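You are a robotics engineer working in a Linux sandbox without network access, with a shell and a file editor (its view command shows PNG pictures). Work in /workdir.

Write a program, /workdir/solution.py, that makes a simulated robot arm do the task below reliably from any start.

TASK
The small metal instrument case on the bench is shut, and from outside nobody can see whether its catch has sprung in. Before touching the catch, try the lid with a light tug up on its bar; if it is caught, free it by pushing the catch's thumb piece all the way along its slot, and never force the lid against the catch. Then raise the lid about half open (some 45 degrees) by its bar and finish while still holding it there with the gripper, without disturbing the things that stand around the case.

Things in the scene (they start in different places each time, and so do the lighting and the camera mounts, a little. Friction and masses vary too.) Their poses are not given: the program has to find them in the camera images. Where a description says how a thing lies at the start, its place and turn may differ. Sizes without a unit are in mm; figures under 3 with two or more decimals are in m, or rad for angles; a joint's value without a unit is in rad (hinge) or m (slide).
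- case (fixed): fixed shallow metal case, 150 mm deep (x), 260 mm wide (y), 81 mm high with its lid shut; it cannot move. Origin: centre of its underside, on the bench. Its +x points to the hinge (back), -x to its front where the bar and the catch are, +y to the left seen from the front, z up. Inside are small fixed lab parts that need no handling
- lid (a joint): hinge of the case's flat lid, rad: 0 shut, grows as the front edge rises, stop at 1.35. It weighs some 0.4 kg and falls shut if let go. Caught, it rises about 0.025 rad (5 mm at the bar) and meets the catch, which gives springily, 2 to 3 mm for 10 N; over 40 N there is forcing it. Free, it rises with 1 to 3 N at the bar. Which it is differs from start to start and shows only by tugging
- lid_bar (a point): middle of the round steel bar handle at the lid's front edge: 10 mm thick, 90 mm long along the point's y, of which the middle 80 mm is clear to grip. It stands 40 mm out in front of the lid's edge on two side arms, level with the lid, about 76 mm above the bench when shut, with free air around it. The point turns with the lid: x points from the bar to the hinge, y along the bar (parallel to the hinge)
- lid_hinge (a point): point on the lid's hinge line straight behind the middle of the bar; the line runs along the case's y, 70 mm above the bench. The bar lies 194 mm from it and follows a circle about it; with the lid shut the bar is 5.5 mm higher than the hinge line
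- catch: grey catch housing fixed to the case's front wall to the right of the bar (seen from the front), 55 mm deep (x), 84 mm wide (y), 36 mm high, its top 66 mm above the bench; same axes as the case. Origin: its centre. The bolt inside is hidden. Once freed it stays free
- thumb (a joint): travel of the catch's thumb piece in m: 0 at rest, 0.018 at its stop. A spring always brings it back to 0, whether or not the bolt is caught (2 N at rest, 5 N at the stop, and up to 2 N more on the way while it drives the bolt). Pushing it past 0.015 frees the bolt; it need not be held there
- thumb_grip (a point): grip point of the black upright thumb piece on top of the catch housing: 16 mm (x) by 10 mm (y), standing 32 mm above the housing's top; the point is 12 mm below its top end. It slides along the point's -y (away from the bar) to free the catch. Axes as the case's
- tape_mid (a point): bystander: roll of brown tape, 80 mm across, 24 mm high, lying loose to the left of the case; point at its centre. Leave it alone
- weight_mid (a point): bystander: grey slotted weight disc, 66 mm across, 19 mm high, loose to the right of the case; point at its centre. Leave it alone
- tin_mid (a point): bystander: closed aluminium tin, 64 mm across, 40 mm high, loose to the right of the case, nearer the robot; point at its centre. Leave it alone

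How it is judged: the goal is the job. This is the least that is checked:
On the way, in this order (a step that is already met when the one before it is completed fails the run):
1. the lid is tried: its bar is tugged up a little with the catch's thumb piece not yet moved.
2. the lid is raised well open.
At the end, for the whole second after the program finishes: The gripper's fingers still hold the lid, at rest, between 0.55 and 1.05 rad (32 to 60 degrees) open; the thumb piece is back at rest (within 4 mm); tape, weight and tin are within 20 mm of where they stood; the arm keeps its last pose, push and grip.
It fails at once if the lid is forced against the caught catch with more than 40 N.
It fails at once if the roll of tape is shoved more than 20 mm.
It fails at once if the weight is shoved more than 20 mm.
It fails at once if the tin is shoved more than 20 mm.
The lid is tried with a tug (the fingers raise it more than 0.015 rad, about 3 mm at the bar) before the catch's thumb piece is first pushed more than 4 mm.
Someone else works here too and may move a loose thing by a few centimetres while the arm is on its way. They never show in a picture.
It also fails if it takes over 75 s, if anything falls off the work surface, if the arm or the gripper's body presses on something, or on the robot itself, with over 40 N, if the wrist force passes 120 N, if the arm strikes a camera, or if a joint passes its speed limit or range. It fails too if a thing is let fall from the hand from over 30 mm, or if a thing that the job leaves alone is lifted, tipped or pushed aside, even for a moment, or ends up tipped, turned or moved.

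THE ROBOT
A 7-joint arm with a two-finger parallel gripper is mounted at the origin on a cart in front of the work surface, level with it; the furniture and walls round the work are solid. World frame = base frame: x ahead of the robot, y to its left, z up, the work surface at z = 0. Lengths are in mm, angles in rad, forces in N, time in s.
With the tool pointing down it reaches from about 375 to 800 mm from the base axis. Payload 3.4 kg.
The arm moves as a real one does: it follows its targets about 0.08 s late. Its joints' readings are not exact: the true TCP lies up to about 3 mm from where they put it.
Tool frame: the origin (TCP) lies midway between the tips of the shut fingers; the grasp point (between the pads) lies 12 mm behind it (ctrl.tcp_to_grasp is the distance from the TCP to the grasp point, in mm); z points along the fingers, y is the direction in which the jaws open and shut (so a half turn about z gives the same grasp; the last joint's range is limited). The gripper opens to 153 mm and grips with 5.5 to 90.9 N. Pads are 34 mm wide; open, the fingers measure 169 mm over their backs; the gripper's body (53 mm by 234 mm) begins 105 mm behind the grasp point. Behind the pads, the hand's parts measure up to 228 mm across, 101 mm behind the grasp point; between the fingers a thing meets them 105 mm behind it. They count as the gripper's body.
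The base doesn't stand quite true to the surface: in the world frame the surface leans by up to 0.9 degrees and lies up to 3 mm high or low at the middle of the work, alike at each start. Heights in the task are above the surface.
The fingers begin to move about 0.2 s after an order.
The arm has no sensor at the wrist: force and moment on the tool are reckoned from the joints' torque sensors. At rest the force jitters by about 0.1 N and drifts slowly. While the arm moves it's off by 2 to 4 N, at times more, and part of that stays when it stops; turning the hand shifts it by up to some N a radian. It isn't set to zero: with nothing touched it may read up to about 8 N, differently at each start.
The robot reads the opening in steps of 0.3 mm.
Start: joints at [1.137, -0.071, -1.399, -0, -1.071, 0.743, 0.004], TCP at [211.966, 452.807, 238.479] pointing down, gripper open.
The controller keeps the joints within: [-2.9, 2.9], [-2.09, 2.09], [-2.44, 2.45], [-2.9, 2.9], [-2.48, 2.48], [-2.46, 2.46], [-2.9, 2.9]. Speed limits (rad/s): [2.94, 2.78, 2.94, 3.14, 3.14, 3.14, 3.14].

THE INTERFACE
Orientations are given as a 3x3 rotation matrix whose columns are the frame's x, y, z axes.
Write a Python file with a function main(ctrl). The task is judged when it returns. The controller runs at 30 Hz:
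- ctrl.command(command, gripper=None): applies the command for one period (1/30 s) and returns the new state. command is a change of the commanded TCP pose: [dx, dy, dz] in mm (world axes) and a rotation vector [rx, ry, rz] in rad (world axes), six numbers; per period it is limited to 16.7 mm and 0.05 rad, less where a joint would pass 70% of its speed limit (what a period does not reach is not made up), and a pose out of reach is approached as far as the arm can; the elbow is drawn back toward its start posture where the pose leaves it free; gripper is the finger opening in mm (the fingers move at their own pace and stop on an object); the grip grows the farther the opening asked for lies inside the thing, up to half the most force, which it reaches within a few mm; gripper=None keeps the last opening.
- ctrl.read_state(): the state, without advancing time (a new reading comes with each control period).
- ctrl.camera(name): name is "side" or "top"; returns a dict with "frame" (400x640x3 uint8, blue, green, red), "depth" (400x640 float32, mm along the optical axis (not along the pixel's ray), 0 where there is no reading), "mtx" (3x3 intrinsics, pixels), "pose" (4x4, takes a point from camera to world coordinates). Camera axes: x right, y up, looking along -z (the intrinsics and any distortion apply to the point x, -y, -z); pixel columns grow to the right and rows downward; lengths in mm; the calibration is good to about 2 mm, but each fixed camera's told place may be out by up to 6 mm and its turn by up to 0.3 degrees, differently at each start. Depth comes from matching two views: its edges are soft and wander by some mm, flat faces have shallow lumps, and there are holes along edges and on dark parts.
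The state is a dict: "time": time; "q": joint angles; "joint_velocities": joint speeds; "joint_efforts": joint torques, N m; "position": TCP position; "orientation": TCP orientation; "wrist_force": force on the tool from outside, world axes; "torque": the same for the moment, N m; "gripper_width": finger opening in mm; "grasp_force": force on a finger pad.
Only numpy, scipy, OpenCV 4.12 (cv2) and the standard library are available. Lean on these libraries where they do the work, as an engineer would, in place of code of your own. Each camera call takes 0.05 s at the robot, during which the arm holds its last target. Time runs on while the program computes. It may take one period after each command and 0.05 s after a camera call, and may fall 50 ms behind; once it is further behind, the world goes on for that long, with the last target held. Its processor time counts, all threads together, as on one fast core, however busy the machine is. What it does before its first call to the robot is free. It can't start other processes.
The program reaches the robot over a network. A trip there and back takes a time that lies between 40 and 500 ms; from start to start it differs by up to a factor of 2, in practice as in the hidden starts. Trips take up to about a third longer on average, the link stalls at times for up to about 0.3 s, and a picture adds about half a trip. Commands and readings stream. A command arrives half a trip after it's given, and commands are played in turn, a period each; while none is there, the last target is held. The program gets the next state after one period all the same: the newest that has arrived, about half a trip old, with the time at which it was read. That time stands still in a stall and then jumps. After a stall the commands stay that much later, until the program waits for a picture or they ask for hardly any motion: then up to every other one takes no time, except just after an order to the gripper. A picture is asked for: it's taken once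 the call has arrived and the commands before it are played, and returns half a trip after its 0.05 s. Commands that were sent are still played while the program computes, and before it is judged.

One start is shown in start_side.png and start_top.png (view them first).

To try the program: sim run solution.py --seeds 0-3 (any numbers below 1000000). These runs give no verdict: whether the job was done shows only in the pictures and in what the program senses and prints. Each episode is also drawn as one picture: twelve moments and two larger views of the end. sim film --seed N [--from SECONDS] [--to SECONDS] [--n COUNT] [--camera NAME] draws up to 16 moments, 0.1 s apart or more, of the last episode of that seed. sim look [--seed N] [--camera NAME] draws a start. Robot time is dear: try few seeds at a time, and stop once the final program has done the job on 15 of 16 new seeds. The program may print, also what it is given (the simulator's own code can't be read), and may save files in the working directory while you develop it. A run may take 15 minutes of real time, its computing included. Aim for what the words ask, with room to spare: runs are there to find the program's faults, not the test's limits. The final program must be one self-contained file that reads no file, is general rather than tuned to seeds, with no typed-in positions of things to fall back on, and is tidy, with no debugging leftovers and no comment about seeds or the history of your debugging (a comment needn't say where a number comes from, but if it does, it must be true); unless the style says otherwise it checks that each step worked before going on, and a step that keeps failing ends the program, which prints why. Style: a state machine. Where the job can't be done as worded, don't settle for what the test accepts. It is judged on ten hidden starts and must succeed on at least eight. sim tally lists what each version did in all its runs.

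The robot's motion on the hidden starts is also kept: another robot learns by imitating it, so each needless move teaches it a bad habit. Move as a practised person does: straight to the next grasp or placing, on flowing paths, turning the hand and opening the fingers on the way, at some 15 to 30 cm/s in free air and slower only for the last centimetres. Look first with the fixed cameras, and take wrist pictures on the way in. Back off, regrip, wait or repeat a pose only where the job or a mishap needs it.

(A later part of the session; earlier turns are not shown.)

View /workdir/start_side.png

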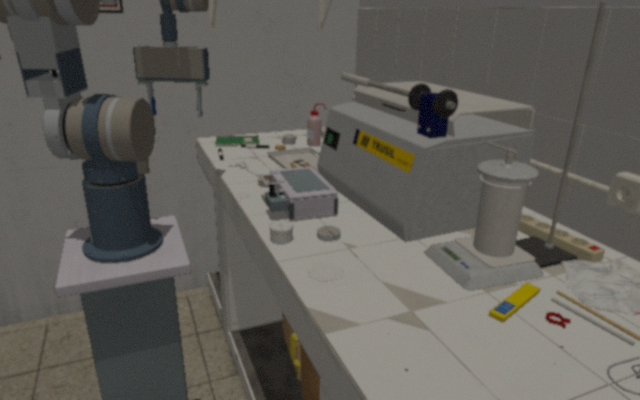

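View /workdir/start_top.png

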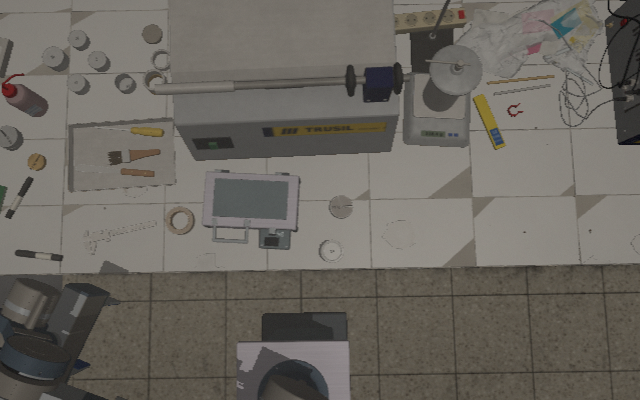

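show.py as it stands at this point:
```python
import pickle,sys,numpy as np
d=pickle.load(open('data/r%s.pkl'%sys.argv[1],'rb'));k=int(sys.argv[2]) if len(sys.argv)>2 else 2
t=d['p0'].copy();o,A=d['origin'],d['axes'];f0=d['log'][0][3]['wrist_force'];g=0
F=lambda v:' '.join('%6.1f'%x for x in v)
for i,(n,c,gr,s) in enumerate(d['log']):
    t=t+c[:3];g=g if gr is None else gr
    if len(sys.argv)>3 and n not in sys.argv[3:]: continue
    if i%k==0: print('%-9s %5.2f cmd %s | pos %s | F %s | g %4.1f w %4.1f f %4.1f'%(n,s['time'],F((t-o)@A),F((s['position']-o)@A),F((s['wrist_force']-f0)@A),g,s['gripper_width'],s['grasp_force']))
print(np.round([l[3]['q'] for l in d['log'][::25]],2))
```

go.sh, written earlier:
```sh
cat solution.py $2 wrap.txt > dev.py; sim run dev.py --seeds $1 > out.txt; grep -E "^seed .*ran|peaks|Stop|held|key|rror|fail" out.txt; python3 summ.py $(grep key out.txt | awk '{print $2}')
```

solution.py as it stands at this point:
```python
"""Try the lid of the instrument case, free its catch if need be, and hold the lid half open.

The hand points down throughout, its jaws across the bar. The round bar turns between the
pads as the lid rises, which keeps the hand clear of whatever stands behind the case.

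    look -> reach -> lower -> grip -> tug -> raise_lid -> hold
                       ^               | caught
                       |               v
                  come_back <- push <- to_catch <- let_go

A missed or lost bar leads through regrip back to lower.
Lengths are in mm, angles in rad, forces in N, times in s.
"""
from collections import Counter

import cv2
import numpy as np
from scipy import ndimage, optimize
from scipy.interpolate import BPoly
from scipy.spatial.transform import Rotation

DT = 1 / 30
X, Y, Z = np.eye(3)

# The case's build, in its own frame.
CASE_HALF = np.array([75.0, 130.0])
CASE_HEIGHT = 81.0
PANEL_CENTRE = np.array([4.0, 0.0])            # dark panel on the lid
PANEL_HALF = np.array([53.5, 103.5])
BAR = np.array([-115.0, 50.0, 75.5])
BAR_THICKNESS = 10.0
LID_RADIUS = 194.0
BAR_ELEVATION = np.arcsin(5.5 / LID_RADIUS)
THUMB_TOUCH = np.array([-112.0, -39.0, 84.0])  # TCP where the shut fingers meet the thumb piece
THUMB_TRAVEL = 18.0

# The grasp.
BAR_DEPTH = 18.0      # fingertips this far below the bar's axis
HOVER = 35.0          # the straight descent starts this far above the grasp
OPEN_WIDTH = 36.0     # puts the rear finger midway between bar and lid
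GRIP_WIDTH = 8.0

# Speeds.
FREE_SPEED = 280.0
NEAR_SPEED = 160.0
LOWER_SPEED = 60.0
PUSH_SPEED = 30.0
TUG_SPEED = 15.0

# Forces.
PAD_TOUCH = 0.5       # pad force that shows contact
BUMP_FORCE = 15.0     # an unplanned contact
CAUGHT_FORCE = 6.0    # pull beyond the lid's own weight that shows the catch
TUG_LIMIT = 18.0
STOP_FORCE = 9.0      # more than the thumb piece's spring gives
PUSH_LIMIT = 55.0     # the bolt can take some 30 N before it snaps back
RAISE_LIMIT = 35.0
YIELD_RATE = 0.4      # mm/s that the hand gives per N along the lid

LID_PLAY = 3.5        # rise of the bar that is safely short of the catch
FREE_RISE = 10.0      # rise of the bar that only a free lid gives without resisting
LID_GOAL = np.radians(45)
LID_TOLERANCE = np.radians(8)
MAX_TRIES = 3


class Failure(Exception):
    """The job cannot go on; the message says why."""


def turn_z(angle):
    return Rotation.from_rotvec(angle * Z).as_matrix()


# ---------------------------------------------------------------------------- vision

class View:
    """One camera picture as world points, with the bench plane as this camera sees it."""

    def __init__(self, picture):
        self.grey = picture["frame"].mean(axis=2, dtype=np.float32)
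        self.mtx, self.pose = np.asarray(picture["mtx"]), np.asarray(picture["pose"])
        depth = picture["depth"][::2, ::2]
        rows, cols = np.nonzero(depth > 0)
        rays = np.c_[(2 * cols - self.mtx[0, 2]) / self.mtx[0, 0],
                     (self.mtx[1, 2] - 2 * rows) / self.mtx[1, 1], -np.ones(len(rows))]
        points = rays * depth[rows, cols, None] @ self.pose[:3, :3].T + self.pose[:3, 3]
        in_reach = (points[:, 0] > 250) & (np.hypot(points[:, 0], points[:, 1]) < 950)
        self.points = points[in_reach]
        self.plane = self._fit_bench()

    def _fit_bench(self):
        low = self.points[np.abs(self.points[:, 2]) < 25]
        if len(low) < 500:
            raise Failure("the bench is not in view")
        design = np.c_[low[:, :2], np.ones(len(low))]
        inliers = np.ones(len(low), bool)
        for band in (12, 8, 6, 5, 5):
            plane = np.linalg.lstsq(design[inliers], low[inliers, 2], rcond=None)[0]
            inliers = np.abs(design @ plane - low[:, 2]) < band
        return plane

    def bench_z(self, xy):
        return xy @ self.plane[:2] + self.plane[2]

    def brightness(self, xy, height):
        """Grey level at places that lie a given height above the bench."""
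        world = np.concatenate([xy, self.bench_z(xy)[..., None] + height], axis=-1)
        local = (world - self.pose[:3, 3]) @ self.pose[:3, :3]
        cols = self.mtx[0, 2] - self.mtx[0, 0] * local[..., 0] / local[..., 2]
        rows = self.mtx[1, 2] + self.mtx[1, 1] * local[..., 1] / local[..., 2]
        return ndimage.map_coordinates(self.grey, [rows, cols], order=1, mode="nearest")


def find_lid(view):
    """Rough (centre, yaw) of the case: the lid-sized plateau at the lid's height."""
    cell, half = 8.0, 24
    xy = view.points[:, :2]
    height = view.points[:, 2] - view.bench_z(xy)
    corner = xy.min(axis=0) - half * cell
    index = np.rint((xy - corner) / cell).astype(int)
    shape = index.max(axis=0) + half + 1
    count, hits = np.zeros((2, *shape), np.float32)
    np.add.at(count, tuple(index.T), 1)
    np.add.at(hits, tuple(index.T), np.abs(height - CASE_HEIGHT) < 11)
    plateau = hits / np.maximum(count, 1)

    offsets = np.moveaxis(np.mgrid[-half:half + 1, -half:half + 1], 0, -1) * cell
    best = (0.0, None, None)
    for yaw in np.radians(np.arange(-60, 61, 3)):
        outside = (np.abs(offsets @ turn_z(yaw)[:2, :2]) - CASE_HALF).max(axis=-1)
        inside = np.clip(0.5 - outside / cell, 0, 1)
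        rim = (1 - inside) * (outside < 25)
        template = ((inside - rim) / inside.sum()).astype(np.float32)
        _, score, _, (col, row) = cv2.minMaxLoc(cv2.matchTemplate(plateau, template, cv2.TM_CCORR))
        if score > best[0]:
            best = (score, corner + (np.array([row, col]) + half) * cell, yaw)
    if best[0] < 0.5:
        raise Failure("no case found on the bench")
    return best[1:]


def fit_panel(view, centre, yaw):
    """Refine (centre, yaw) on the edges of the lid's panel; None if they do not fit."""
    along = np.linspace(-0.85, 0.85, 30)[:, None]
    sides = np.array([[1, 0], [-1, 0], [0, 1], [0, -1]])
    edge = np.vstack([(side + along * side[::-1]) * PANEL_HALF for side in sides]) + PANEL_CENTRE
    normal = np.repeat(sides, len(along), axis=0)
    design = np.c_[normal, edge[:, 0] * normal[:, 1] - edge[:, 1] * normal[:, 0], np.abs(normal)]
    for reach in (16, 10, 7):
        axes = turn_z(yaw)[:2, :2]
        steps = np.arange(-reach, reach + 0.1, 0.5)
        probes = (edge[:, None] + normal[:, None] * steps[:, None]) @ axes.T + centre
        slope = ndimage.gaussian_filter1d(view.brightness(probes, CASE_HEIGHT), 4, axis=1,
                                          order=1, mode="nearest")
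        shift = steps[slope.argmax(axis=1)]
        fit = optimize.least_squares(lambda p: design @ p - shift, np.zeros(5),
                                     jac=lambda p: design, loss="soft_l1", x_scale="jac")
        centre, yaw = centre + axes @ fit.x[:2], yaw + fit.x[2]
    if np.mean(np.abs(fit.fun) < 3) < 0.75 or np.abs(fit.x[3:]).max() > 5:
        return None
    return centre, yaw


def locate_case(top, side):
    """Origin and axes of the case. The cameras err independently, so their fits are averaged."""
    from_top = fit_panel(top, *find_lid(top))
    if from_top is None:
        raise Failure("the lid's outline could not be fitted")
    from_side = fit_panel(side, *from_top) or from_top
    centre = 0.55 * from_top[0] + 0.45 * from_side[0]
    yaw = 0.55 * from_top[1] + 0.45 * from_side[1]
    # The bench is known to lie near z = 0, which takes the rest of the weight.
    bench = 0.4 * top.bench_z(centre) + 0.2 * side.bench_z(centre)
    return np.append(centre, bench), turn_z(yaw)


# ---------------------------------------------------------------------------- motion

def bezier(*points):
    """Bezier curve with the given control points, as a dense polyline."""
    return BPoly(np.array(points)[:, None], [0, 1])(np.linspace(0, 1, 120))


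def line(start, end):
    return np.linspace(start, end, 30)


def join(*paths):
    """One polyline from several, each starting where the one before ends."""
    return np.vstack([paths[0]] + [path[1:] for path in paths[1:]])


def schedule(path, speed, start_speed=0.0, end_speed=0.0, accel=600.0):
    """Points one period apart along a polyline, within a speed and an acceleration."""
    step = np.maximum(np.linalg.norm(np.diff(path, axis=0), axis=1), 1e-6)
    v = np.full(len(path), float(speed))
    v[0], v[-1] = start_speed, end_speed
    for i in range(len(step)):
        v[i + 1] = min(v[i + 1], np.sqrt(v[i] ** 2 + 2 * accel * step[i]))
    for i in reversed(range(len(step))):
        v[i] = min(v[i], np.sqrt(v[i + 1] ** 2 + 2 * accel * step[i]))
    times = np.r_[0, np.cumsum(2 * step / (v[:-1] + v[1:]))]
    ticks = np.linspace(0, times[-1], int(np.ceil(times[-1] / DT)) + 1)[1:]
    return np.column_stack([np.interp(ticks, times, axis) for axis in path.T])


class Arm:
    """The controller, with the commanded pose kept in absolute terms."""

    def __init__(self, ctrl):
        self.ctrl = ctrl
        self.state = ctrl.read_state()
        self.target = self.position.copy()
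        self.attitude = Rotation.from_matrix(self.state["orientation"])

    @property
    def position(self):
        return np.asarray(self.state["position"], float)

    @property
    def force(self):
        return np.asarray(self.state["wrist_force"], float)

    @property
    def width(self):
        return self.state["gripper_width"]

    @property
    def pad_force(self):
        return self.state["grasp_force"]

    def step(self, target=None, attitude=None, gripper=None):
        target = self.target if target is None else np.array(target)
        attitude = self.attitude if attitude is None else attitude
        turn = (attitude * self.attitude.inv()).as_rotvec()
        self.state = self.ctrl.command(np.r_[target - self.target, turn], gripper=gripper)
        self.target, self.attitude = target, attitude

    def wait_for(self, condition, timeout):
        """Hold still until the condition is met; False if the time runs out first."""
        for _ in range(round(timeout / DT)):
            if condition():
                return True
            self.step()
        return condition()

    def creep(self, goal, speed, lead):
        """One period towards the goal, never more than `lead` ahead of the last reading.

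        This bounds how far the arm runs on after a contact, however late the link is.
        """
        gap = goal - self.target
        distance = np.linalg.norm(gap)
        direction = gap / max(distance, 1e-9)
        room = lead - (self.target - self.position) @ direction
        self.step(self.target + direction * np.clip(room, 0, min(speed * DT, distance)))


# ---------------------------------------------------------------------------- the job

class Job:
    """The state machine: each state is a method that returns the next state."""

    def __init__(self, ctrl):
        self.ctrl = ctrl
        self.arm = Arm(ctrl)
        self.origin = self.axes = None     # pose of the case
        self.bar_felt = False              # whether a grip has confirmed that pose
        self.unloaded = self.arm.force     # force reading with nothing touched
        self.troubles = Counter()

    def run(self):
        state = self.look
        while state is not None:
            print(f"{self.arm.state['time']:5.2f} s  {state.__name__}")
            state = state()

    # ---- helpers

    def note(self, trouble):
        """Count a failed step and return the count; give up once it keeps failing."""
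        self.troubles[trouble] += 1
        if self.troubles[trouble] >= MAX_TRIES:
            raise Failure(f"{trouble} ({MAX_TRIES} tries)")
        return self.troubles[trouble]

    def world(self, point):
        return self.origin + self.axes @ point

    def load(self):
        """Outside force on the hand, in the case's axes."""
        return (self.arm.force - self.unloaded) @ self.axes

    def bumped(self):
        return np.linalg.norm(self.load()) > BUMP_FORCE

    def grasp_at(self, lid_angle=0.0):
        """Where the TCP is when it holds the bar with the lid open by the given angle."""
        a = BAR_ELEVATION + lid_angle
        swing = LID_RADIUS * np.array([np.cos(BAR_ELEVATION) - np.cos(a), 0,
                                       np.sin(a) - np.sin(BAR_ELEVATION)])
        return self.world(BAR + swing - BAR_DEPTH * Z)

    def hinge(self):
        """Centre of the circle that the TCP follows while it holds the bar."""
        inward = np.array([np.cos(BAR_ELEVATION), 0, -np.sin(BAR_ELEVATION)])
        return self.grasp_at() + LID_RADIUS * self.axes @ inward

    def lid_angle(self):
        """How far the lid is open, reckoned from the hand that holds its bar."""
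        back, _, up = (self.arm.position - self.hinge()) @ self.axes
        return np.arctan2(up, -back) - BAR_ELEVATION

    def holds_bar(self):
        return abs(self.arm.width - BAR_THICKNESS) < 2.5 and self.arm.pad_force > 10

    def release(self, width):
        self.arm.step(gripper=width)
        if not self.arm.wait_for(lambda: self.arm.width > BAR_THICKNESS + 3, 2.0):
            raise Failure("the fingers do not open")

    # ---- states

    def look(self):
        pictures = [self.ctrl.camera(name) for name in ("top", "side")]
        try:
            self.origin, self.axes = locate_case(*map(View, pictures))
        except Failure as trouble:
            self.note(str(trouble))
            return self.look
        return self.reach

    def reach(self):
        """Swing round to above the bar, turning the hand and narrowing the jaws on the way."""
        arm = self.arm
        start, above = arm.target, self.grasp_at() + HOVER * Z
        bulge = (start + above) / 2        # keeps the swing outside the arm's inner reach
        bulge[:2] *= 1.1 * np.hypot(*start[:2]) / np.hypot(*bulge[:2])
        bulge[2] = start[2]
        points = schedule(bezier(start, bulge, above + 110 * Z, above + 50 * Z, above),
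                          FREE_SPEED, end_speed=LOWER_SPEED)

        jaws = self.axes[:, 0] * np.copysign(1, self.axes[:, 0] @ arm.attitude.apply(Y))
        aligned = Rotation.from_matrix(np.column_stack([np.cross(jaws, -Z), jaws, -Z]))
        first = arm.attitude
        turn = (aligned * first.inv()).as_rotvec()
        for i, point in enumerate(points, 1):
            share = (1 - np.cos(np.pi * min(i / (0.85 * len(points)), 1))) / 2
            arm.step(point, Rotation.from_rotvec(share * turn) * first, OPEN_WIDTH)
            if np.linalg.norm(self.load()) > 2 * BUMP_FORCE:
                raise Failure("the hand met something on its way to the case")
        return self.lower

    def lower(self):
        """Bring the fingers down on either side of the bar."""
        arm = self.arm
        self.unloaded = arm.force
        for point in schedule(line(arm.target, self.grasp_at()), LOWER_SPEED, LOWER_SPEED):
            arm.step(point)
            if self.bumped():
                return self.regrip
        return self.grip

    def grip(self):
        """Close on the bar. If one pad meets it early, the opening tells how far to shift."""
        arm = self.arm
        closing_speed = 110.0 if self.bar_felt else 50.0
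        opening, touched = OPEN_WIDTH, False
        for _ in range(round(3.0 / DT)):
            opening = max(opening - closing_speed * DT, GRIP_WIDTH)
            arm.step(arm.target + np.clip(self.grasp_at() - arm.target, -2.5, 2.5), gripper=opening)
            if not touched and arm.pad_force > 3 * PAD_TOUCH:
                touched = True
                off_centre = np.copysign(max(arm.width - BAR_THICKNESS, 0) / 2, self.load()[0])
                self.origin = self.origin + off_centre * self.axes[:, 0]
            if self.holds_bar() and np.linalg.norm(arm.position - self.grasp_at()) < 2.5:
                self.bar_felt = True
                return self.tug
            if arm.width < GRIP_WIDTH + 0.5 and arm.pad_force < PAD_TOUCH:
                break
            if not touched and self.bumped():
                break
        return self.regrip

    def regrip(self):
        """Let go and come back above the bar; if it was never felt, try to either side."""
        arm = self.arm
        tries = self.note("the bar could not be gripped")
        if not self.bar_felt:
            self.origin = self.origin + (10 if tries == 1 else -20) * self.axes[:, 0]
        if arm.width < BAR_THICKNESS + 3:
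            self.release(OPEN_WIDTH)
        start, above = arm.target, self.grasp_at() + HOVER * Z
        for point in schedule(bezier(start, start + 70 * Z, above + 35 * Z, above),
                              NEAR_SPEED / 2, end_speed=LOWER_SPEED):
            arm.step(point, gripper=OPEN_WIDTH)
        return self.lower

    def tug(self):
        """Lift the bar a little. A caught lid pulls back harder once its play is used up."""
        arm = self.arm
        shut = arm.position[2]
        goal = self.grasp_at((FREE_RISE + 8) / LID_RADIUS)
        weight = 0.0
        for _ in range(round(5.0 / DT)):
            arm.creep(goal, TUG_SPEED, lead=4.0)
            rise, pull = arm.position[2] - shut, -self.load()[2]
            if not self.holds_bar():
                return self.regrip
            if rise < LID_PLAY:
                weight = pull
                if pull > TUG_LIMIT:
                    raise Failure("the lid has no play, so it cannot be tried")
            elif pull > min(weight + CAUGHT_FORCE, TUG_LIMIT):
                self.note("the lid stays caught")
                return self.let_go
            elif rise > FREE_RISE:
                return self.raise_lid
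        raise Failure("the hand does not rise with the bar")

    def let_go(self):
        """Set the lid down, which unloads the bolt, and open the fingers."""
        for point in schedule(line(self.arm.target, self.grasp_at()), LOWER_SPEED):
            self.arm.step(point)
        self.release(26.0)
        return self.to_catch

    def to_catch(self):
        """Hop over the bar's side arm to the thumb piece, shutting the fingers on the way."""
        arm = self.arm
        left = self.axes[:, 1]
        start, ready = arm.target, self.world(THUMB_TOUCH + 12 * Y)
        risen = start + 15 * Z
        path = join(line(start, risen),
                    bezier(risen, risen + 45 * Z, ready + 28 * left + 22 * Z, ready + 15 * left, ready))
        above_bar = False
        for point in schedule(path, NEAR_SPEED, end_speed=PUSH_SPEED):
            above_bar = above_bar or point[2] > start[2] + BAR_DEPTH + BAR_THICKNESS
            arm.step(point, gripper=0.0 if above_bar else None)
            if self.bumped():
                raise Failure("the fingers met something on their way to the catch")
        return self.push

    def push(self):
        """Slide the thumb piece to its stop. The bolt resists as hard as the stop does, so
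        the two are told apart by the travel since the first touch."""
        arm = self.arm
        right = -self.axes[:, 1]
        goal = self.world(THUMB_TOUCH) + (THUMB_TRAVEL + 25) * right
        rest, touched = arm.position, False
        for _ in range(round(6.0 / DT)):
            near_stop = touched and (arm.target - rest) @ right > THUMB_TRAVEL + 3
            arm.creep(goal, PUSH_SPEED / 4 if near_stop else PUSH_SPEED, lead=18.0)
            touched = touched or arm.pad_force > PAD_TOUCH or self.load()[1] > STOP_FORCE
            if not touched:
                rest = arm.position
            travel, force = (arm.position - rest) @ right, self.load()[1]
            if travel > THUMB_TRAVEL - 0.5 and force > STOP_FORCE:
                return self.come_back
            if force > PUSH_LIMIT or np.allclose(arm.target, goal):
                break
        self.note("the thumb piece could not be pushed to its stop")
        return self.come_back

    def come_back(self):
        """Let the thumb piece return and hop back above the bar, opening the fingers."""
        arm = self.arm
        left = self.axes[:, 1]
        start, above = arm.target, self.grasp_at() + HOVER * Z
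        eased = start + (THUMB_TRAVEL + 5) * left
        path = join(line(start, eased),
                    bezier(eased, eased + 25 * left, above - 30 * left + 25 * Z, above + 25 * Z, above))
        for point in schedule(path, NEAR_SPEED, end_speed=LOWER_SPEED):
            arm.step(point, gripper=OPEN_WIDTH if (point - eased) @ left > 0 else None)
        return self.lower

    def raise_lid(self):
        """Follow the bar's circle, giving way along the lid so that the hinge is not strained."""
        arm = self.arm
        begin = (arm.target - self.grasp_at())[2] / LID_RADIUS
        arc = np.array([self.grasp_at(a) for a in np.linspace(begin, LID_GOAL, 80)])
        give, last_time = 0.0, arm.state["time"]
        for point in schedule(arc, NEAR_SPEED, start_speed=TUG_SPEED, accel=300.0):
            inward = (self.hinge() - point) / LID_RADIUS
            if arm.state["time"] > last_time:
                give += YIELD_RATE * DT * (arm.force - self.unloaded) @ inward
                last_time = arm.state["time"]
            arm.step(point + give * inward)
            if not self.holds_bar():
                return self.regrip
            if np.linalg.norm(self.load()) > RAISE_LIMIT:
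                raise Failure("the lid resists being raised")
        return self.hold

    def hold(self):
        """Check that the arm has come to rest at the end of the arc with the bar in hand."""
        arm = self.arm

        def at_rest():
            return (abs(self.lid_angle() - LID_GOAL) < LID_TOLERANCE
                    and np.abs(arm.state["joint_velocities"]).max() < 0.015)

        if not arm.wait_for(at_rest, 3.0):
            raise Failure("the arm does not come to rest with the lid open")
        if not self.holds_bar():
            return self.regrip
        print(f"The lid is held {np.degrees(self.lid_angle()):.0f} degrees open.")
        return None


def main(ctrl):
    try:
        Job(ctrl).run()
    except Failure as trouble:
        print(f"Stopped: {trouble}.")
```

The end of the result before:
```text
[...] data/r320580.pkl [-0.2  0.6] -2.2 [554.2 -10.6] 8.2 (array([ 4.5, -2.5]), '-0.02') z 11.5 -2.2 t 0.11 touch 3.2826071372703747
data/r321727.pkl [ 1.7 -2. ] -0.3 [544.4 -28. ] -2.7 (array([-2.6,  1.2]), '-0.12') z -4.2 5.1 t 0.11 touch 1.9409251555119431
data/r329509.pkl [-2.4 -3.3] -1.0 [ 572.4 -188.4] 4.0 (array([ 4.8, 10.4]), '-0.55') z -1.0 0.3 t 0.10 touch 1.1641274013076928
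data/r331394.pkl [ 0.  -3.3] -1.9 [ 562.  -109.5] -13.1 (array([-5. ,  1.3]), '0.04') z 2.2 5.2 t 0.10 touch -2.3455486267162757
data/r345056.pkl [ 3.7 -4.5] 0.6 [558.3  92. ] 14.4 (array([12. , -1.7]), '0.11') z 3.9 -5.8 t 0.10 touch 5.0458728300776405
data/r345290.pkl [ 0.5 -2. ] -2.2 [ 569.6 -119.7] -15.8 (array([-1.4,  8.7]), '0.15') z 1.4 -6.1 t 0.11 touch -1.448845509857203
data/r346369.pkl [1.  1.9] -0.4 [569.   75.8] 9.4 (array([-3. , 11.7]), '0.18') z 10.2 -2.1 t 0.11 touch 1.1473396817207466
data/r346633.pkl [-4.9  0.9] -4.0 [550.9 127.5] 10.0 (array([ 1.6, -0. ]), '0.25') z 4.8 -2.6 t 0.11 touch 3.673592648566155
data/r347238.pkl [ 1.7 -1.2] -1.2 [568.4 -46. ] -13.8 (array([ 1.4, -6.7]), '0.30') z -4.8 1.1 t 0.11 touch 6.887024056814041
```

```bash
cd /workdir; python3 - <<'E'
s=open('solution.py').read()
def rep(a,b):
    global s
    assert s.count(a)==1,a
    s=s.replace(a,b)
rep("[-112.0, -39.0, 84.0]","[-112.0, -37.0, 85.0]")
rep("THUMB_TOUCH + 12 * Y","THUMB_TOUCH + 13 * Y")
rep("0.4 * top.bench_z(centre) + 0.2 * side.bench_z(centre)","0.2 * top.bench_z(centre) + 0.2 * side.bench_z(centre)")
rep("BUMP_FORCE = 15.0     # an unplanned contact","BUMP_FORCE = 15.0     # an unplanned contact on a slow move\nCRASH_FORCE = 30.0    # the same on a fast one")
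rep("if np.linalg.norm(self.load()) > 2 * BUMP_FORCE:","if self.load_exceeds(CRASH_FORCE):")
rep('''            if self.bumped():
                raise''','''            if self.load_exceeds(CRASH_FORCE):
                raise''')
rep('''    def bumped(self):
        return np.linalg.norm(self.load()) > BUMP_FORCE''','''    def load_exceeds(self, limit):
        return np.linalg.norm(self.load()) > limit''')
s=s.replace("self.bumped()","self.load_exceeds(BUMP_FORCE)")
rep('''            if np.linalg.norm(self.load()) > RAISE_LIMIT:
                raise Failure("the lid resists being raised")''','''            if self.load_exceeds(RAISE_LIMIT):
                print("The lid resists, so it is raised no farther.")
                break''')
rep("RAISE_LIMIT = 35.0","RAISE_LIMIT = 40.0")
rep("np.radians(8)","np.radians(10)")
rep("come to rest at the end of the arc with the bar in hand","come to rest with the lid half open and the bar in hand")
rep("with the lid open\")","with the lid half open\")")
rep('''                self.note("the lid stays caught")
''','')
rep('''        self.release(26.0)
''','''        self.release(26.0)
        self.note("the lid stays caught")
''')
rep("some 30 N before","some 35 N before")
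open('solution.py','w').write(s)
E
for e in "16 9" "-17 7" "-9 8"; do set -- $e; cat > inj.txt <<E

_lc=locate_case
def locate_case(a,b):
    o,A=_lc(a,b);return o+A@np.array([$1,0,0.]),A
E
bash go.sh $2 inj.txt; done
```

```text
  peaks (forces smoothed over 0.04 s; joint_speed as a share of its limit): {'wrist_N': 121.09, 'joint_speed': 0.37}
  peaks (forces smoothed over 0.04 s; joint_speed as a share of its limit): {'wrist_N': 122.52, 'joint_speed': 0.34}
seed 8: ran (15.41 s)
  peaks (forces smoothed over 0.04 s; joint_speed as a share of its limit): {'wrist_N': 33.18, 'joint_speed': 0.32}
    The lid is held 44 degrees open.
    key 320580
320580 reach 5 lower 2 grip 24 tug 14 let_go 19 to_catch 3 push 35[c -31.0 end 18.0] come_back 21 lower 3 grip 2 tug 8 raise_lid 11 hold 12[44deg w9.4 f45]
```

```bash
cd /workdir; python3 - <<'E'
s=open('solution.py').read()
def rep(a,b):
    global s
    assert s.count(a)==1,a
    s=s.replace(a,b)
rep('''        """Bring the fingers down on either side of the bar."""
        arm = self.arm
        self.unloaded = arm.force
        for point in schedule(line(arm.target, self.grasp_at()), LOWER_SPEED, LOWER_SPEED):
            arm.step(point)
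            if self.load_exceeds(BUMP_FORCE):
                return self.regrip
        return self.grip
''','''        """Bring the fingers down on either side of the bar, warily until it has been felt."""
        arm = self.arm
        self.unloaded = arm.force
        grasp = self.grasp_at()
        for _ in range(round(4.0 / DT)):
            if self.bar_felt or arm.position[2] < grasp[2] + BAR_DEPTH:
                arm.creep(grasp, LOWER_SPEED, lead=18.0)
            else:
                arm.creep(grasp, WARY_SPEED, lead=6.5)
            if self.load_exceeds(BUMP_FORCE):
                break
            if np.allclose(arm.target, grasp):
                return self.grip
        return self.regrip
''')
rep("FREE_SPEED, end_speed=LOWER_SPEED","FREE_SPEED, end_speed=WARY_SPEED")
rep("NEAR_SPEED / 2, end_speed=LOWER_SPEED","NEAR_SPEED, end_speed=WARY_SPEED")
rep("PUSH_SPEED = 30.0","WARY_SPEED = 30.0\nPUSH_SPEED = 30.0")
rep("HOVER = 35.0 ","HOVER = 33.0 ")
rep("accel=600.0","accel=ACCELERATION")
rep("TUG_SPEED = 15.0","TUG_SPEED = 15.0\nACCELERATION = 600.0")
rep("accel=300.0","accel=ACCELERATION / 2")
rep('''        room = lead''','''        speed = min(speed, np.sqrt(ACCELERATION * distance))
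        room = lead''')
open('solution.py','w').write(s)
E
for e in "16 9" "-17 7"; do set -- $e; cat > inj.txt <<E

_lc=locate_case
def locate_case(a,b):
    o,A=_lc(a,b);return o+A@np.array([$1,0,0.]),A
E
bash go.sh $2 inj.txt; done; python3 show.py 346369 2 reach lower | sed -n 24,50p
```

```text
seed 9: ran (17.3 s)
  peaks (forces smoothed over 0.04 s; joint_speed as a share of its limit): {'wrist_N': 52.51, 'joint_speed': 0.36}
    The lid is held 45 degrees open.
    key 319322
319322 reach 4 lower 28 regrip 55 lower 19 regrip 59 lower 3 grip 15 tug 10 let_go 16 to_catch 4 push 32[c -37.9 end 17.8] come_back 19 lower 4 grip 4 tug 7 raise_lid 11 hold 11[45deg w9.4 f45]
seed 7: ran (14.78 s)
  peaks (forces smoothed over 0.04 s; joint_speed as a share of its limit): {'wrist_N': 77.94, 'joint_speed': 0.34}
    Stopped the bar could not be gripped (3 tries)
    key 346369
346369 reach 3 lower 34 regrip 56 lower 3 grip 42 regrip 77 lower 78
reach      1.93 cmd  -96.5  110.9  178.7 | pos -101.1  160.0  199.1 | F   -0.3    2.8   -0.5 | g 36.0 w 36.1 f  0.0
reach      1.99 cmd  -95.5   94.6  169.7 | pos  -98.8  144.7  194.0 | F   -0.1    1.7   -0.1 | g 36.0 w 36.1 f  0.0
reach      2.06 cmd  -95.1   79.5  159.0 | pos  -96.7  127.4  187.4 | F   -0.4    2.1    0.8 | g 36.0 w 36.1 f  0.0
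reach      2.13 cmd  -95.1   66.3  146.1 | pos  -95.1  108.4  178.8 | F   -1.3    1.9    0.7 | g 36.0 w 36.1 f  0.0
reach      2.20 cmd  -95.3   57.3  132.4 | pos  -94.5   92.1  169.8 | F   -1.3    1.2    0.0 | g 36.0 w 36.1 f  0.0
reach      2.27 cmd  -95.6   52.5  119.4 | pos  -93.8   77.1  159.1 | F   -1.4    1.1    0.7 | g 36.0 w 36.1 f  0.0
reach      2.33 cmd  -95.7   50.6  108.3 | pos  -93.7   64.1  146.3 | F   -0.1   -0.5   -0.2 | g 36.0 w 36.1 f  0.0
reach      2.40 cmd  -95.8   50.1   99.8 | pos  -94.6   54.9  132.4 | F   -0.4    0.1    0.4 | g 36.0 w 36.1 f  0.0
reach      2.47 cmd  -95.8   50.0   93.8 | pos  -95.9   50.0  118.8 | F   -0.6    0.2   -0.5 | g 36.0 w 36.1 f  0.0
reach      2.53 cmd  -95.8   50.0   90.5 | pos  -96.9   48.4  107.1 | F   -1.3    1.4   -0.2 | g 36.0 w 36.1 f  0.0
lower      2.60 cmd  -95.8   50.0   90.5 | pos  -97.3   48.6   98.3 | F   -1.7    1.7   -0.6 | g 36.0 w 36.1 f  0.0
lower      2.67 cmd  -95.8   50.0   89.5 | pos  -97.1   49.3   92.6 | F   -1.4    2.5   -0.3 | g 36.0 w 36.1 f  0.0
lower      2.73 cmd  -95.8   50.0   87.5 | pos  -96.7   49.9   90.1 | F   -0.1    2.1   -0.1 | g 36.0 w 36.1 f  0.0
lower      2.80 cmd  -95.8   50.0   85.5 | pos  -96.1   50.3   90.2 | F   -0.8    2.3    1.1 | g 36.0 w 36.1 f  0.0
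lower      2.87 cmd  -95.8   50.0   83.9 | pos  -94.6   50.5   90.4 | F    0.0    2.3    1.6 | g 36.0 w 36.1 f  0.0
lower      2.93 cmd  -95.8   50.0   83.7 | pos  -93.5   50.6   89.7 | F   -0.1    2.1    1.6 | g 36.0 w 36.1 f  0.0
lower      3.00 cmd  -95.8   50.0   82.3 | pos  -93.7   50.5   87.7 | F    0.2    1.8    1.2 | g 36.0 w 36.1 f  0.0
lower      3.07 cmd  -95.8   50.0   80.3 | pos  -94.9   50.5   85.3 | F   -0.5    1.7    0.8 | g 36.0 w 36.1 f  0.0
lower      3.13 cmd  -95.8   50.0   78.3 | pos  -95.9   50.4   83.7 | F   -0.5    1.9    0.4 | g 36.0 w 36.1 f  0.0
lower      3.20 cmd  -95.8   50.0   76.7 | pos  -95.4   50.5   82.5 | F    0.1    2.1    0.8 | g 36.0 w 36.1 f  0.0
lower      3.27 cmd  -95.8   50.0   75.3 | pos  -95.1   50.5   80.9 | F    0.1    1.8    1.9 | g 36.0 w 36.1 f  0.6
lower      4.07 cmd  -85.8   50.0   90.5 | pos  -79.4   50.7  109.6 | F    0.9    2.0    1.1 | g 36.0 w 36.1 f  0.0
lower      4.13 cmd  -85.8   50.0   90.5 | pos  -86.3   50.0   95.3 | F   -1.4    0.7   -1.2 | g 36.0 w 36.1 f  0.0
lower      4.20 cmd  -85.8   50.0   88.5 | pos  -91.8   49.5   85.9 | F   -2.2   -0.2   -1.8 | g 36.0 w 36.1 f  0.0
lower      4.26 cmd  -85.8   50.0   86.5 | pos  -93.0   49.4   83.6 | F   -2.4   -0.2   -1.1 | g 36.0 w 36.1 f  0.0
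lower      4.33 cmd  -85.8   50.0   84.5 | pos  -90.4   49.6   85.5 | F   -2.5    0.2    0.3 | g 36.0 w 36.1 f  0.0
lower      4.40 cmd  -85.8   50.0   82.5 | pos  -86.0   50.0   87.8 | F   -1.2    0.3    0.5 | g 36.0 w 36.1 f  0.0
```

```bash
cd /workdir; python3 show.py 346369 1 grip regrip | sed -n 20,70p
```

```text
regrip     3.97 cmd  -85.8   50.0   93.8 | pos  -82.7   50.8  123.8 | F   -0.6    1.7    5.0 | g 36.0 w 36.1 f  0.0
regrip     4.00 cmd  -85.8   50.0   91.8 | pos  -79.0   50.9  121.6 | F    1.5    1.5    4.2 | g 36.0 w 36.1 f  0.0
regrip     4.03 cmd  -85.8   50.0   90.5 | pos  -77.9   50.9  118.0 | F    1.8    1.8    3.0 | g 36.0 w 36.1 f  0.0
grip       5.27 cmd  -85.8   50.0   57.5 | pos  -84.9   50.1   63.8 | F   -0.9    0.8    2.3 | g 34.3 w 36.1 f  0.0
grip       5.30 cmd  -85.8   50.0   57.5 | pos  -85.3   50.1   61.5 | F   -1.3    0.8    1.4 | g 32.7 w 36.1 f  0.0
grip       5.33 cmd  -85.8   50.0   57.5 | pos  -85.9   50.0   59.5 | F   -1.4    0.6    1.2 | g 31.0 w 36.1 f  0.0
grip       5.37 cmd  -85.8   50.0   57.5 | pos  -86.6   50.0   57.8 | F   -1.5    0.7    0.6 | g 29.3 w 36.1 f  0.0
grip       5.40 cmd  -85.8   50.0   57.5 | pos  -87.2   49.9   56.6 | F   -1.1    0.8    0.5 | g 27.7 w 36.1 f  0.0
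grip       5.43 cmd  -85.8   50.0   57.5 | pos  -87.5   49.9   56.0 | F   -0.9    1.0    0.4 | g 26.0 w 36.1 f  0.0
grip       5.47 cmd  -85.8   50.0   57.5 | pos  -87.5   49.9   56.0 | F   -0.8    1.1    0.9 | g 24.3 w 36.1 f  0.0
grip       5.50 cmd  -85.8   50.0   57.5 | pos  -87.2   49.9   56.1 | F   -1.2    1.0    0.6 | g 22.7 w 36.1 f  0.0
grip       5.53 cmd  -85.8   50.0   57.5 | pos  -86.9   49.9   56.3 | F   -1.0    1.2    1.0 | g 21.0 w 36.1 f  0.0
grip       5.57 cmd  -85.8   50.0   57.5 | pos  -86.6   50.0   56.6 | F   -1.1    1.4    0.7 | g 19.3 w 35.4 f  0.0
grip       5.59 cmd  -85.8   50.0   57.5 | pos  -86.3   50.0   56.8 | F   -1.3    1.2    0.3 | g 17.7 w 34.7 f  0.0
grip       5.63 cmd  -85.8   50.0   57.5 | pos  -86.0   50.0   57.2 | F   -1.2    1.1    0.4 | g 16.0 w 33.0 f  0.0
grip       5.67 cmd  -85.8   50.0   57.5 | pos  -85.8   50.0   57.4 | F   -1.0    0.8    0.5 | g 14.3 w 31.6 f  0.0
grip       5.70 cmd  -85.8   50.0   57.5 | pos  -85.7   50.0   57.5 | F   -0.8    0.9    0.5 | g 12.7 w 29.8 f  0.0
grip       5.73 cmd  -85.8   50.0   57.5 | pos  -85.5   50.0   57.6 | F    0.8    0.6   -0.5 | g 11.0 w 28.5 f  2.0
grip       5.77 cmd  -88.5   48.9   57.5 | pos  -84.7   50.1   57.7 | F    3.3    0.2   -1.4 | g  9.3 w 26.7 f  2.0
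grip       5.80 cmd  -91.0   49.3   57.5 | pos  -83.9   50.1   57.9 | F    5.6    0.1   -2.1 | g  8.0 w 25.0 f  3.3
grip       5.83 cmd  -93.4   49.7   57.5 | pos  -83.0   50.1   58.0 | F    7.4    0.4   -2.3 | g  8.0 w 23.2 f  4.3
grip       5.87 cmd  -95.0   50.0   57.5 | pos  -82.2   50.1   58.1 | F    9.5   -0.0   -2.4 | g  8.0 w 21.9 f  5.1
grip       5.90 cmd  -95.0   50.0   57.5 | pos  -81.3   50.1   58.4 | F   11.9    0.1   -2.6 | g  8.0 w 20.1 f  6.3
grip       5.92 cmd  -95.0   50.0   57.5 | pos  -80.7   50.1   58.7 | F   14.9    1.5   -3.3 | g  8.0 w 18.7 f  7.4
grip       5.97 cmd  -95.0   50.0   57.5 | pos  -79.6   50.1   59.4 | F   20.2    0.3   -2.8 | g  8.0 w 17.0 f 10.5
grip       5.99 cmd  -95.0   50.0   57.5 | pos  -79.0   50.1   60.0 | F   27.0   -1.0   -3.9 | g  8.0 w 15.6 f 13.5
grip       6.03 cmd  -95.0   50.0   57.5 | pos  -77.8   50.1   61.0 | F   31.9   -2.2   -3.0 | g  8.0 w 13.5 f 16.5
grip       6.07 cmd  -95.0   50.0   57.5 | pos  -76.9   50.1   61.7 | F   36.2   -1.7   -3.6 | g  8.0 w 12.1 f 18.7
grip       6.09 cmd  -95.0   50.0   57.5 | pos  -76.3   50.1   62.1 | F   39.4   -2.1   -4.7 | g  8.0 w 10.8 f 20.0
grip       6.13 cmd  -95.0   50.0   57.5 | pos  -75.5   50.1   62.8 | F   37.0   -1.9   -3.8 | g  8.0 w  9.4 f 26.7
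grip       6.16 cmd  -95.0   50.0   57.5 | pos  -75.4   50.1   62.9 | F   33.7   -2.1   -3.8 | g  8.0 w  9.4 f 43.2
grip       6.19 cmd  -95.0   50.0   57.5 | pos  -75.4   50.1   63.0 | F   33.4   -2.0   -4.1 | g  8.0 w  9.4 f 45.5
grip       6.22 cmd  -95.0   50.0   57.5 | pos  -75.4   50.1   63.0 | F   33.2   -2.0   -3.9 | g  8.0 w  9.4 f 45.5
grip       6.26 cmd  -95.0   50.0   57.5 | pos  -75.4   50.1   62.9 | F   33.3   -1.9   -3.7 | g  8.0 w  9.4 f 45.5
grip       6.30 cmd  -95.0   50.0   57.5 | pos  -75.5   50.1   62.9 | F   33.1   -1.8   -3.6 | g  8.0 w  9.4 f 45.5
grip       6.33 cmd  -95.0   50.0   57.5 | pos  -75.5   50.1   62.8 | F   33.4   -1.8   -3.6 | g  8.0 w  9.4 f 45.5
grip       6.37 cmd  -95.0   50.0   57.5 | pos  -75.5   50.1   62.8 | F   34.1   -1.7   -3.6 | g  8.0 w  9.4 f 45.5
grip       6.39 cmd  -95.0   50.0   57.5 | pos  -75.5   50.1   62.7 | F   34.1   -1.7   -3.6 | g  8.0 w  9.4 f 45.5
grip       6.42 cmd  -95.0   50.0   57.5 | pos  -75.5   50.1   62.7 | F   34.2   -1.7   -3.8 | g  8.0 w  9.4 f 45.5
grip       6.47 cmd  -95.0   50.0   57.5 | pos  -75.5   50.1   62.7 | F   34.1   -2.0   -3.5 | g  8.0 w  9.4 f 45.5
grip       6.50 cmd  -95.0   50.0   57.5 | pos  -75.5   50.1   62.7 | F   34.3   -2.1   -3.5 | g  8.0 w  9.4 f 45.5
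grip       6.53 cmd  -95.0   50.0   57.5 | pos  -75.5   50.1   62.7 | F   33.9   -1.7   -3.6 | g  8.0 w  9.4 f 45.5
grip       6.57 cmd  -95.0   50.0   57.5 | pos  -75.5   50.1   62.7 | F   34.1   -1.8   -3.7 | g  8.0 w  9.4 f 45.5
grip       6.60 cmd  -95.0   50.0   57.5 | pos  -75.5   50.1   62.7 | F   34.1   -1.9   -3.5 | g  8.0 w  9.4 f 45.5
grip       6.63 cmd  -95.0   50.0   57.5 | pos  -75.5   50.1   62.7 | F   34.1   -1.6   -3.3 | g  8.0 w  9.4 f 45.5
grip       6.66 cmd  -95.0   50.0   57.5 | pos  -75.5   50.1   62.7 | F   34.4   -1.7   -3.7 | g  8.0 w  9.4 f 45.5
grip       6.70 cmd  -95.0   50.0   57.5 | pos  -75.5   50.1   62.7 | F   34.1   -1.9   -3.4 | g  8.0 w  9.4 f 45.5
grip       6.73 cmd  -95.0   50.0   57.5 | pos  -75.5   50.1   62.7 | F   34.2   -1.8   -3.5 | g  8.0 w  9.4 f 45.5
grip       6.77 cmd  -95.0   50.0   57.5 | pos  -75.5   50.1   62.7 | F   34.1   -1.7   -3.5 | g  8.0 w  9.4 f 45.5
grip       6.80 cmd  -95.0   50.0   57.5 | pos  -75.5   50.1   62.7 | F   34.1   -1.7   -3.7 | g  8.0 w  9.4 f 45.5
grip       6.83 cmd  -95.0   50.0   57.5 | pos  -75.5   50.1   62.7 | F   34.2   -1.6   -3.9 | g  8.0 w  9.4 f 45.5
```

```bash
cd /workdir; python3 - <<'E'
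s=open('solution.py').read()
def rep(a,b):
    global s
    assert s.count(a)==1,a
    s=s.replace(a,b)
a=s.index("    def grip(self):");b=s.index("    def regrip(self):")
s=s[:a]+'''    def grip(self):
        """Close on the bar and centre on it: it lies against whichever pad is being pushed."""
        arm = self.arm
        back = self.axes[:, 0]
        closing_speed = 110.0 if self.bar_felt else 50.0
        opening, touched = OPEN_WIDTH, False
        for _ in range(round(3.0 / DT)):
            opening = max(opening - closing_speed * DT, GRIP_WIDTH)
            arm.step(arm.target + np.clip(self.grasp_at() - arm.target, -2.5, 2.5), gripper=opening)
            touched = touched or arm.pad_force > PAD_TOUCH
            if not touched:
                self.unloaded = arm.force
            if self.holds_bar() or (arm.pad_force > PAD_TOUCH and abs(self.load()[0]) > 2):
                slack = np.copysign(max(arm.width - BAR_THICKNESS, 0) / 2, self.load()[0])
                self.origin = self.origin + ((arm.position - self.grasp_at()) @ back + slack) * back
            if self.holds_bar() and np.linalg.norm(arm.target - self.grasp_at()) < 1.5:
                self.bar_felt = True
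                return self.tug
            if arm.width < GRIP_WIDTH + 0.5 and arm.pad_force < PAD_TOUCH:
                break
        return self.regrip

'''+s[b:]
rep('''            if self.bar_felt or arm.position[2] < grasp[2] + BAR_DEPTH:
                arm.creep(grasp, LOWER_SPEED, lead=18.0)
            else:
                arm.creep(grasp, WARY_SPEED, lead=6.5)
''','''            wary = not self.bar_felt and arm.position[2] > bar_z
            may_touch = wary and arm.target[2] < bar_z + BAR_THICKNESS / 2
            arm.creep(grasp, WARY_SPEED if wary else LOWER_SPEED, lead=7.0 if may_touch else 25.0)
''')
rep('''        grasp = self.grasp_at()
        for _ in range(round(4.0''','''        grasp, bar_z = self.grasp_at(), self.world(BAR)[2]
        for _ in range(round(4.0''')
rep("ACCELERATION = 600.0","ACCELERATION = 500.0")
rep('''                              NEAR_SPEED, end_speed=WARY_SPEED''','''                              NEAR_SPEED / 2, end_speed=WARY_SPEED''')
open('solution.py','w').write(s)
E
cat > inj.txt <<E

_lc=locate_case
def locate_case(a,b):
    o,A=_lc(a,b);return o+A@np.array([-17,0,0.]),A
E
bash go.sh 7 inj.txt; bash go.sh 100-103; python3 show.py $(grep key out.txt | awk '{print $2}'|head -1) 2 lower grip | head -36
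```

```text
seed 7: ran (10.32 s)
  peaks (forces smoothed over 0.04 s; joint_speed as a share of its limit): {'wrist_N': 46.69, 'joint_speed': 0.33}
    The lid is held 45 degrees open.
    key 346369
346369 reach 3 lower 26 regrip 50 lower 3 grip 12 tug 14 raise_lid 10 hold 9[45deg w9.4 f45]
seed 100: ran (8.67 s)
  peaks (forces smoothed over 0.04 s; joint_speed as a share of its limit): {'wrist_N': 11.79, 'joint_speed': 0.22}
    The lid is held 45 degrees open.
    key 314159
seed 101: ran (16.05 s)
  peaks (forces smoothed over 0.04 s; joint_speed as a share of its limit): {'wrist_N': 34.61, 'joint_speed': 0.28}
    The lid is held 45 degrees open.
    key 325743
seed 102: ran (9.04 s)
  peaks (forces smoothed over 0.04 s; joint_speed as a share of its limit): {'wrist_N': 7.86, 'joint_speed': 0.27}
    The lid is held 45 degrees open.
    key 351607
seed 103: ran (15.2 s)
  peaks (forces smoothed over 0.04 s; joint_speed as a share of its limit): {'wrist_N': 35.9, 'joint_speed': 0.29}
    The lid is held 45 degrees open.
    key 331421
314159 reach 3 lower 1 grip 14 tug 5 raise_lid 6 hold 5[45deg w9.4 f45]
325743 reach 5 lower 3 grip 6 tug 9 let_go 17 to_catch 4 push 39[c -36.5 end 18.6] come_back 21 lower 3 grip 6 tug 7 raise_lid 9 hold 10[45deg w9.4 f45]
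351607 reach 2 lower 2 grip 4 tug 4 raise_lid 7 hold 7[45deg w9.4 f45]
331421 reach 3 lower 2 grip 12 tug 9 let_go 14 to_catch 3 push 38[c -45.2 end 18.3] come_back 20 lower 3 grip 5 tug 7 raise_lid 9 hold 8[45deg w9.4 f45]
lower      2.88 cmd -120.3   50.0   88.5 | pos -121.9   49.4   94.7 | F   -0.8    1.0    0.7 | g 36.0 w 36.1 f  0.0
lower      2.95 cmd -120.3   50.0   86.5 | pos -121.6   50.0   91.0 | F   -0.8    1.0    1.2 | g 36.0 w 36.1 f  0.0
lower      3.02 cmd -120.3   50.0   84.5 | pos -120.8   50.5   89.4 | F   -0.9    1.3    1.8 | g 36.0 w 36.1 f  0.0
lower      3.08 cmd -120.3   50.0   82.5 | pos -119.8   50.9   88.5 | F   -0.8    1.3    2.2 | g 36.0 w 36.1 f  0.0
lower      3.14 cmd -120.3   50.0   80.5 | pos -119.2   51.2   87.4 | F   -0.5    1.3    2.3 | g 36.0 w 36.1 f  0.0
lower      3.22 cmd -120.3   50.0   79.3 | pos -119.2   51.2   85.2 | F   -0.9    1.1    2.0 | g 36.0 w 36.1 f  0.0
lower      3.28 cmd -120.3   50.0   77.3 | pos -119.6   51.0   82.7 | F   -0.7    1.0    2.1 | g 36.0 w 36.1 f  0.0
lower      3.35 cmd -120.3   50.0   75.3 | pos -120.3   50.7   80.2 | F   -0.5    0.9    1.0 | g 36.0 w 36.1 f  0.0
lower      3.42 cmd -120.3   50.0   73.3 | pos -120.5   50.5   78.4 | F   -0.3    1.0    1.6 | g 36.0 w 36.1 f  0.0
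lower      3.48 cmd -120.3   50.0   71.3 | pos -120.3   50.5   76.6 | F   -0.5    1.2    1.5 | g 36.0 w 36.1 f  0.0
lower      3.55 cmd -120.3   50.0   69.3 | pos -120.1   50.4   74.6 | F   -0.5    1.0    1.4 | g 36.0 w 36.1 f  0.0
lower      3.62 cmd -120.3   50.0   65.3 | pos -120.1   50.3   72.6 | F   -0.4    0.7    2.0 | g 36.0 w 36.1 f  0.0
lower      3.68 cmd -120.3   50.0   61.5 | pos -120.2   50.2   70.5 | F   -1.0   -0.0    1.8 | g 36.0 w 36.1 f  0.0
lower      3.75 cmd -120.3   50.0   58.8 | pos -119.8   50.3   67.8 | F   -0.5    0.3    1.9 | g 36.0 w 36.1 f  0.0
lower      3.82 cmd -120.3   50.0   57.5 | pos -119.7   50.4   64.0 | F   -0.3    0.8    2.3 | g 36.0 w 36.1 f  0.0
grip       3.88 cmd -120.3   50.0   57.5 | pos -120.3   50.1   60.5 | F   -1.0    0.3    1.7 | g 32.7 w 36.1 f  0.0
grip       3.95 cmd -120.3   50.0   57.5 | pos -121.4   49.7   57.1 | F   -1.0    0.5    1.1 | g 29.3 w 36.1 f  0.0
grip       4.02 cmd -120.3   50.0   57.5 | pos -121.7   49.5   56.2 | F   -1.5    0.6    1.4 | g 26.0 w 36.1 f  0.0
grip       4.08 cmd -120.3   50.0   57.5 | pos -121.4   49.7   56.4 | F   -1.3    1.1    1.8 | g 22.7 w 36.1 f  0.0
grip       4.15 cmd -120.3   50.0   57.5 | pos -120.9   49.8   56.8 | F   -1.5    1.0    2.1 | g 19.3 w 34.7 f  0.0
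grip       4.22 cmd -120.3   50.0   57.5 | pos -120.5   50.0   57.2 | F   -1.3    1.0    1.8 | g 16.0 w 31.9 f  0.0
grip       4.28 cmd -120.3   50.0   57.5 | pos -120.3   50.1   57.5 | F   -1.3    0.7    1.7 | g 12.7 w 28.8 f  0.0
grip       4.35 cmd -120.3   50.0   57.5 | pos -120.2   50.1   57.6 | F   -1.6    1.0    1.4 | g  9.3 w 25.3 f  0.0
grip       4.41 cmd -120.3   50.0   57.5 | pos -120.1   50.2   57.7 | F   -1.6    0.6    1.4 | g  8.0 w 22.6 f  0.0
grip       4.48 cmd -120.3   50.0   57.5 | pos -119.7   50.2   57.8 | F    5.1   -2.7   -0.8 | g  8.0 w 18.7 f  3.4
grip       4.55 cmd -115.3   50.0   57.5 | pos -118.0   50.4   58.0 | F    9.1   -3.3   -1.7 | g  8.0 w 15.6 f  5.1
grip       4.62 cmd -115.2   50.0   57.5 | pos -116.3   50.4   58.2 | F   11.7   -3.6   -2.6 | g  8.0 w 12.1 f  6.6
grip       4.68 cmd -115.0   50.0   57.5 | pos -115.0   50.3   58.6 | F   -0.3    3.8   -0.8 | g  8.0 w  9.4 f 28.9
[[ 1.14 -0.07 -1.4   0.   -1.07  0.74  0.  ]
 [ 0.9  -0.1  -1.43  0.   -1.08  0.73 -0.27]
 [ 0.43 -0.16 -1.54  0.   -1.1   0.66 -0.85]
 [ 0.11 -0.12 -1.72  0.   -1.04  0.51 -1.2 ]
 [ 0.11 -0.1  -1.76  0.   -1.01  0.47 -1.2 ]
 [ 0.11 -0.09 -1.78  0.   -1.    0.45 -1.2 ]
 [ 0.11 -0.08 -1.75  0.   -1.    0.47 -1.21]
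 [ 0.11 -0.09 -1.7   0.   -1.02  0.52 -1.21]
```

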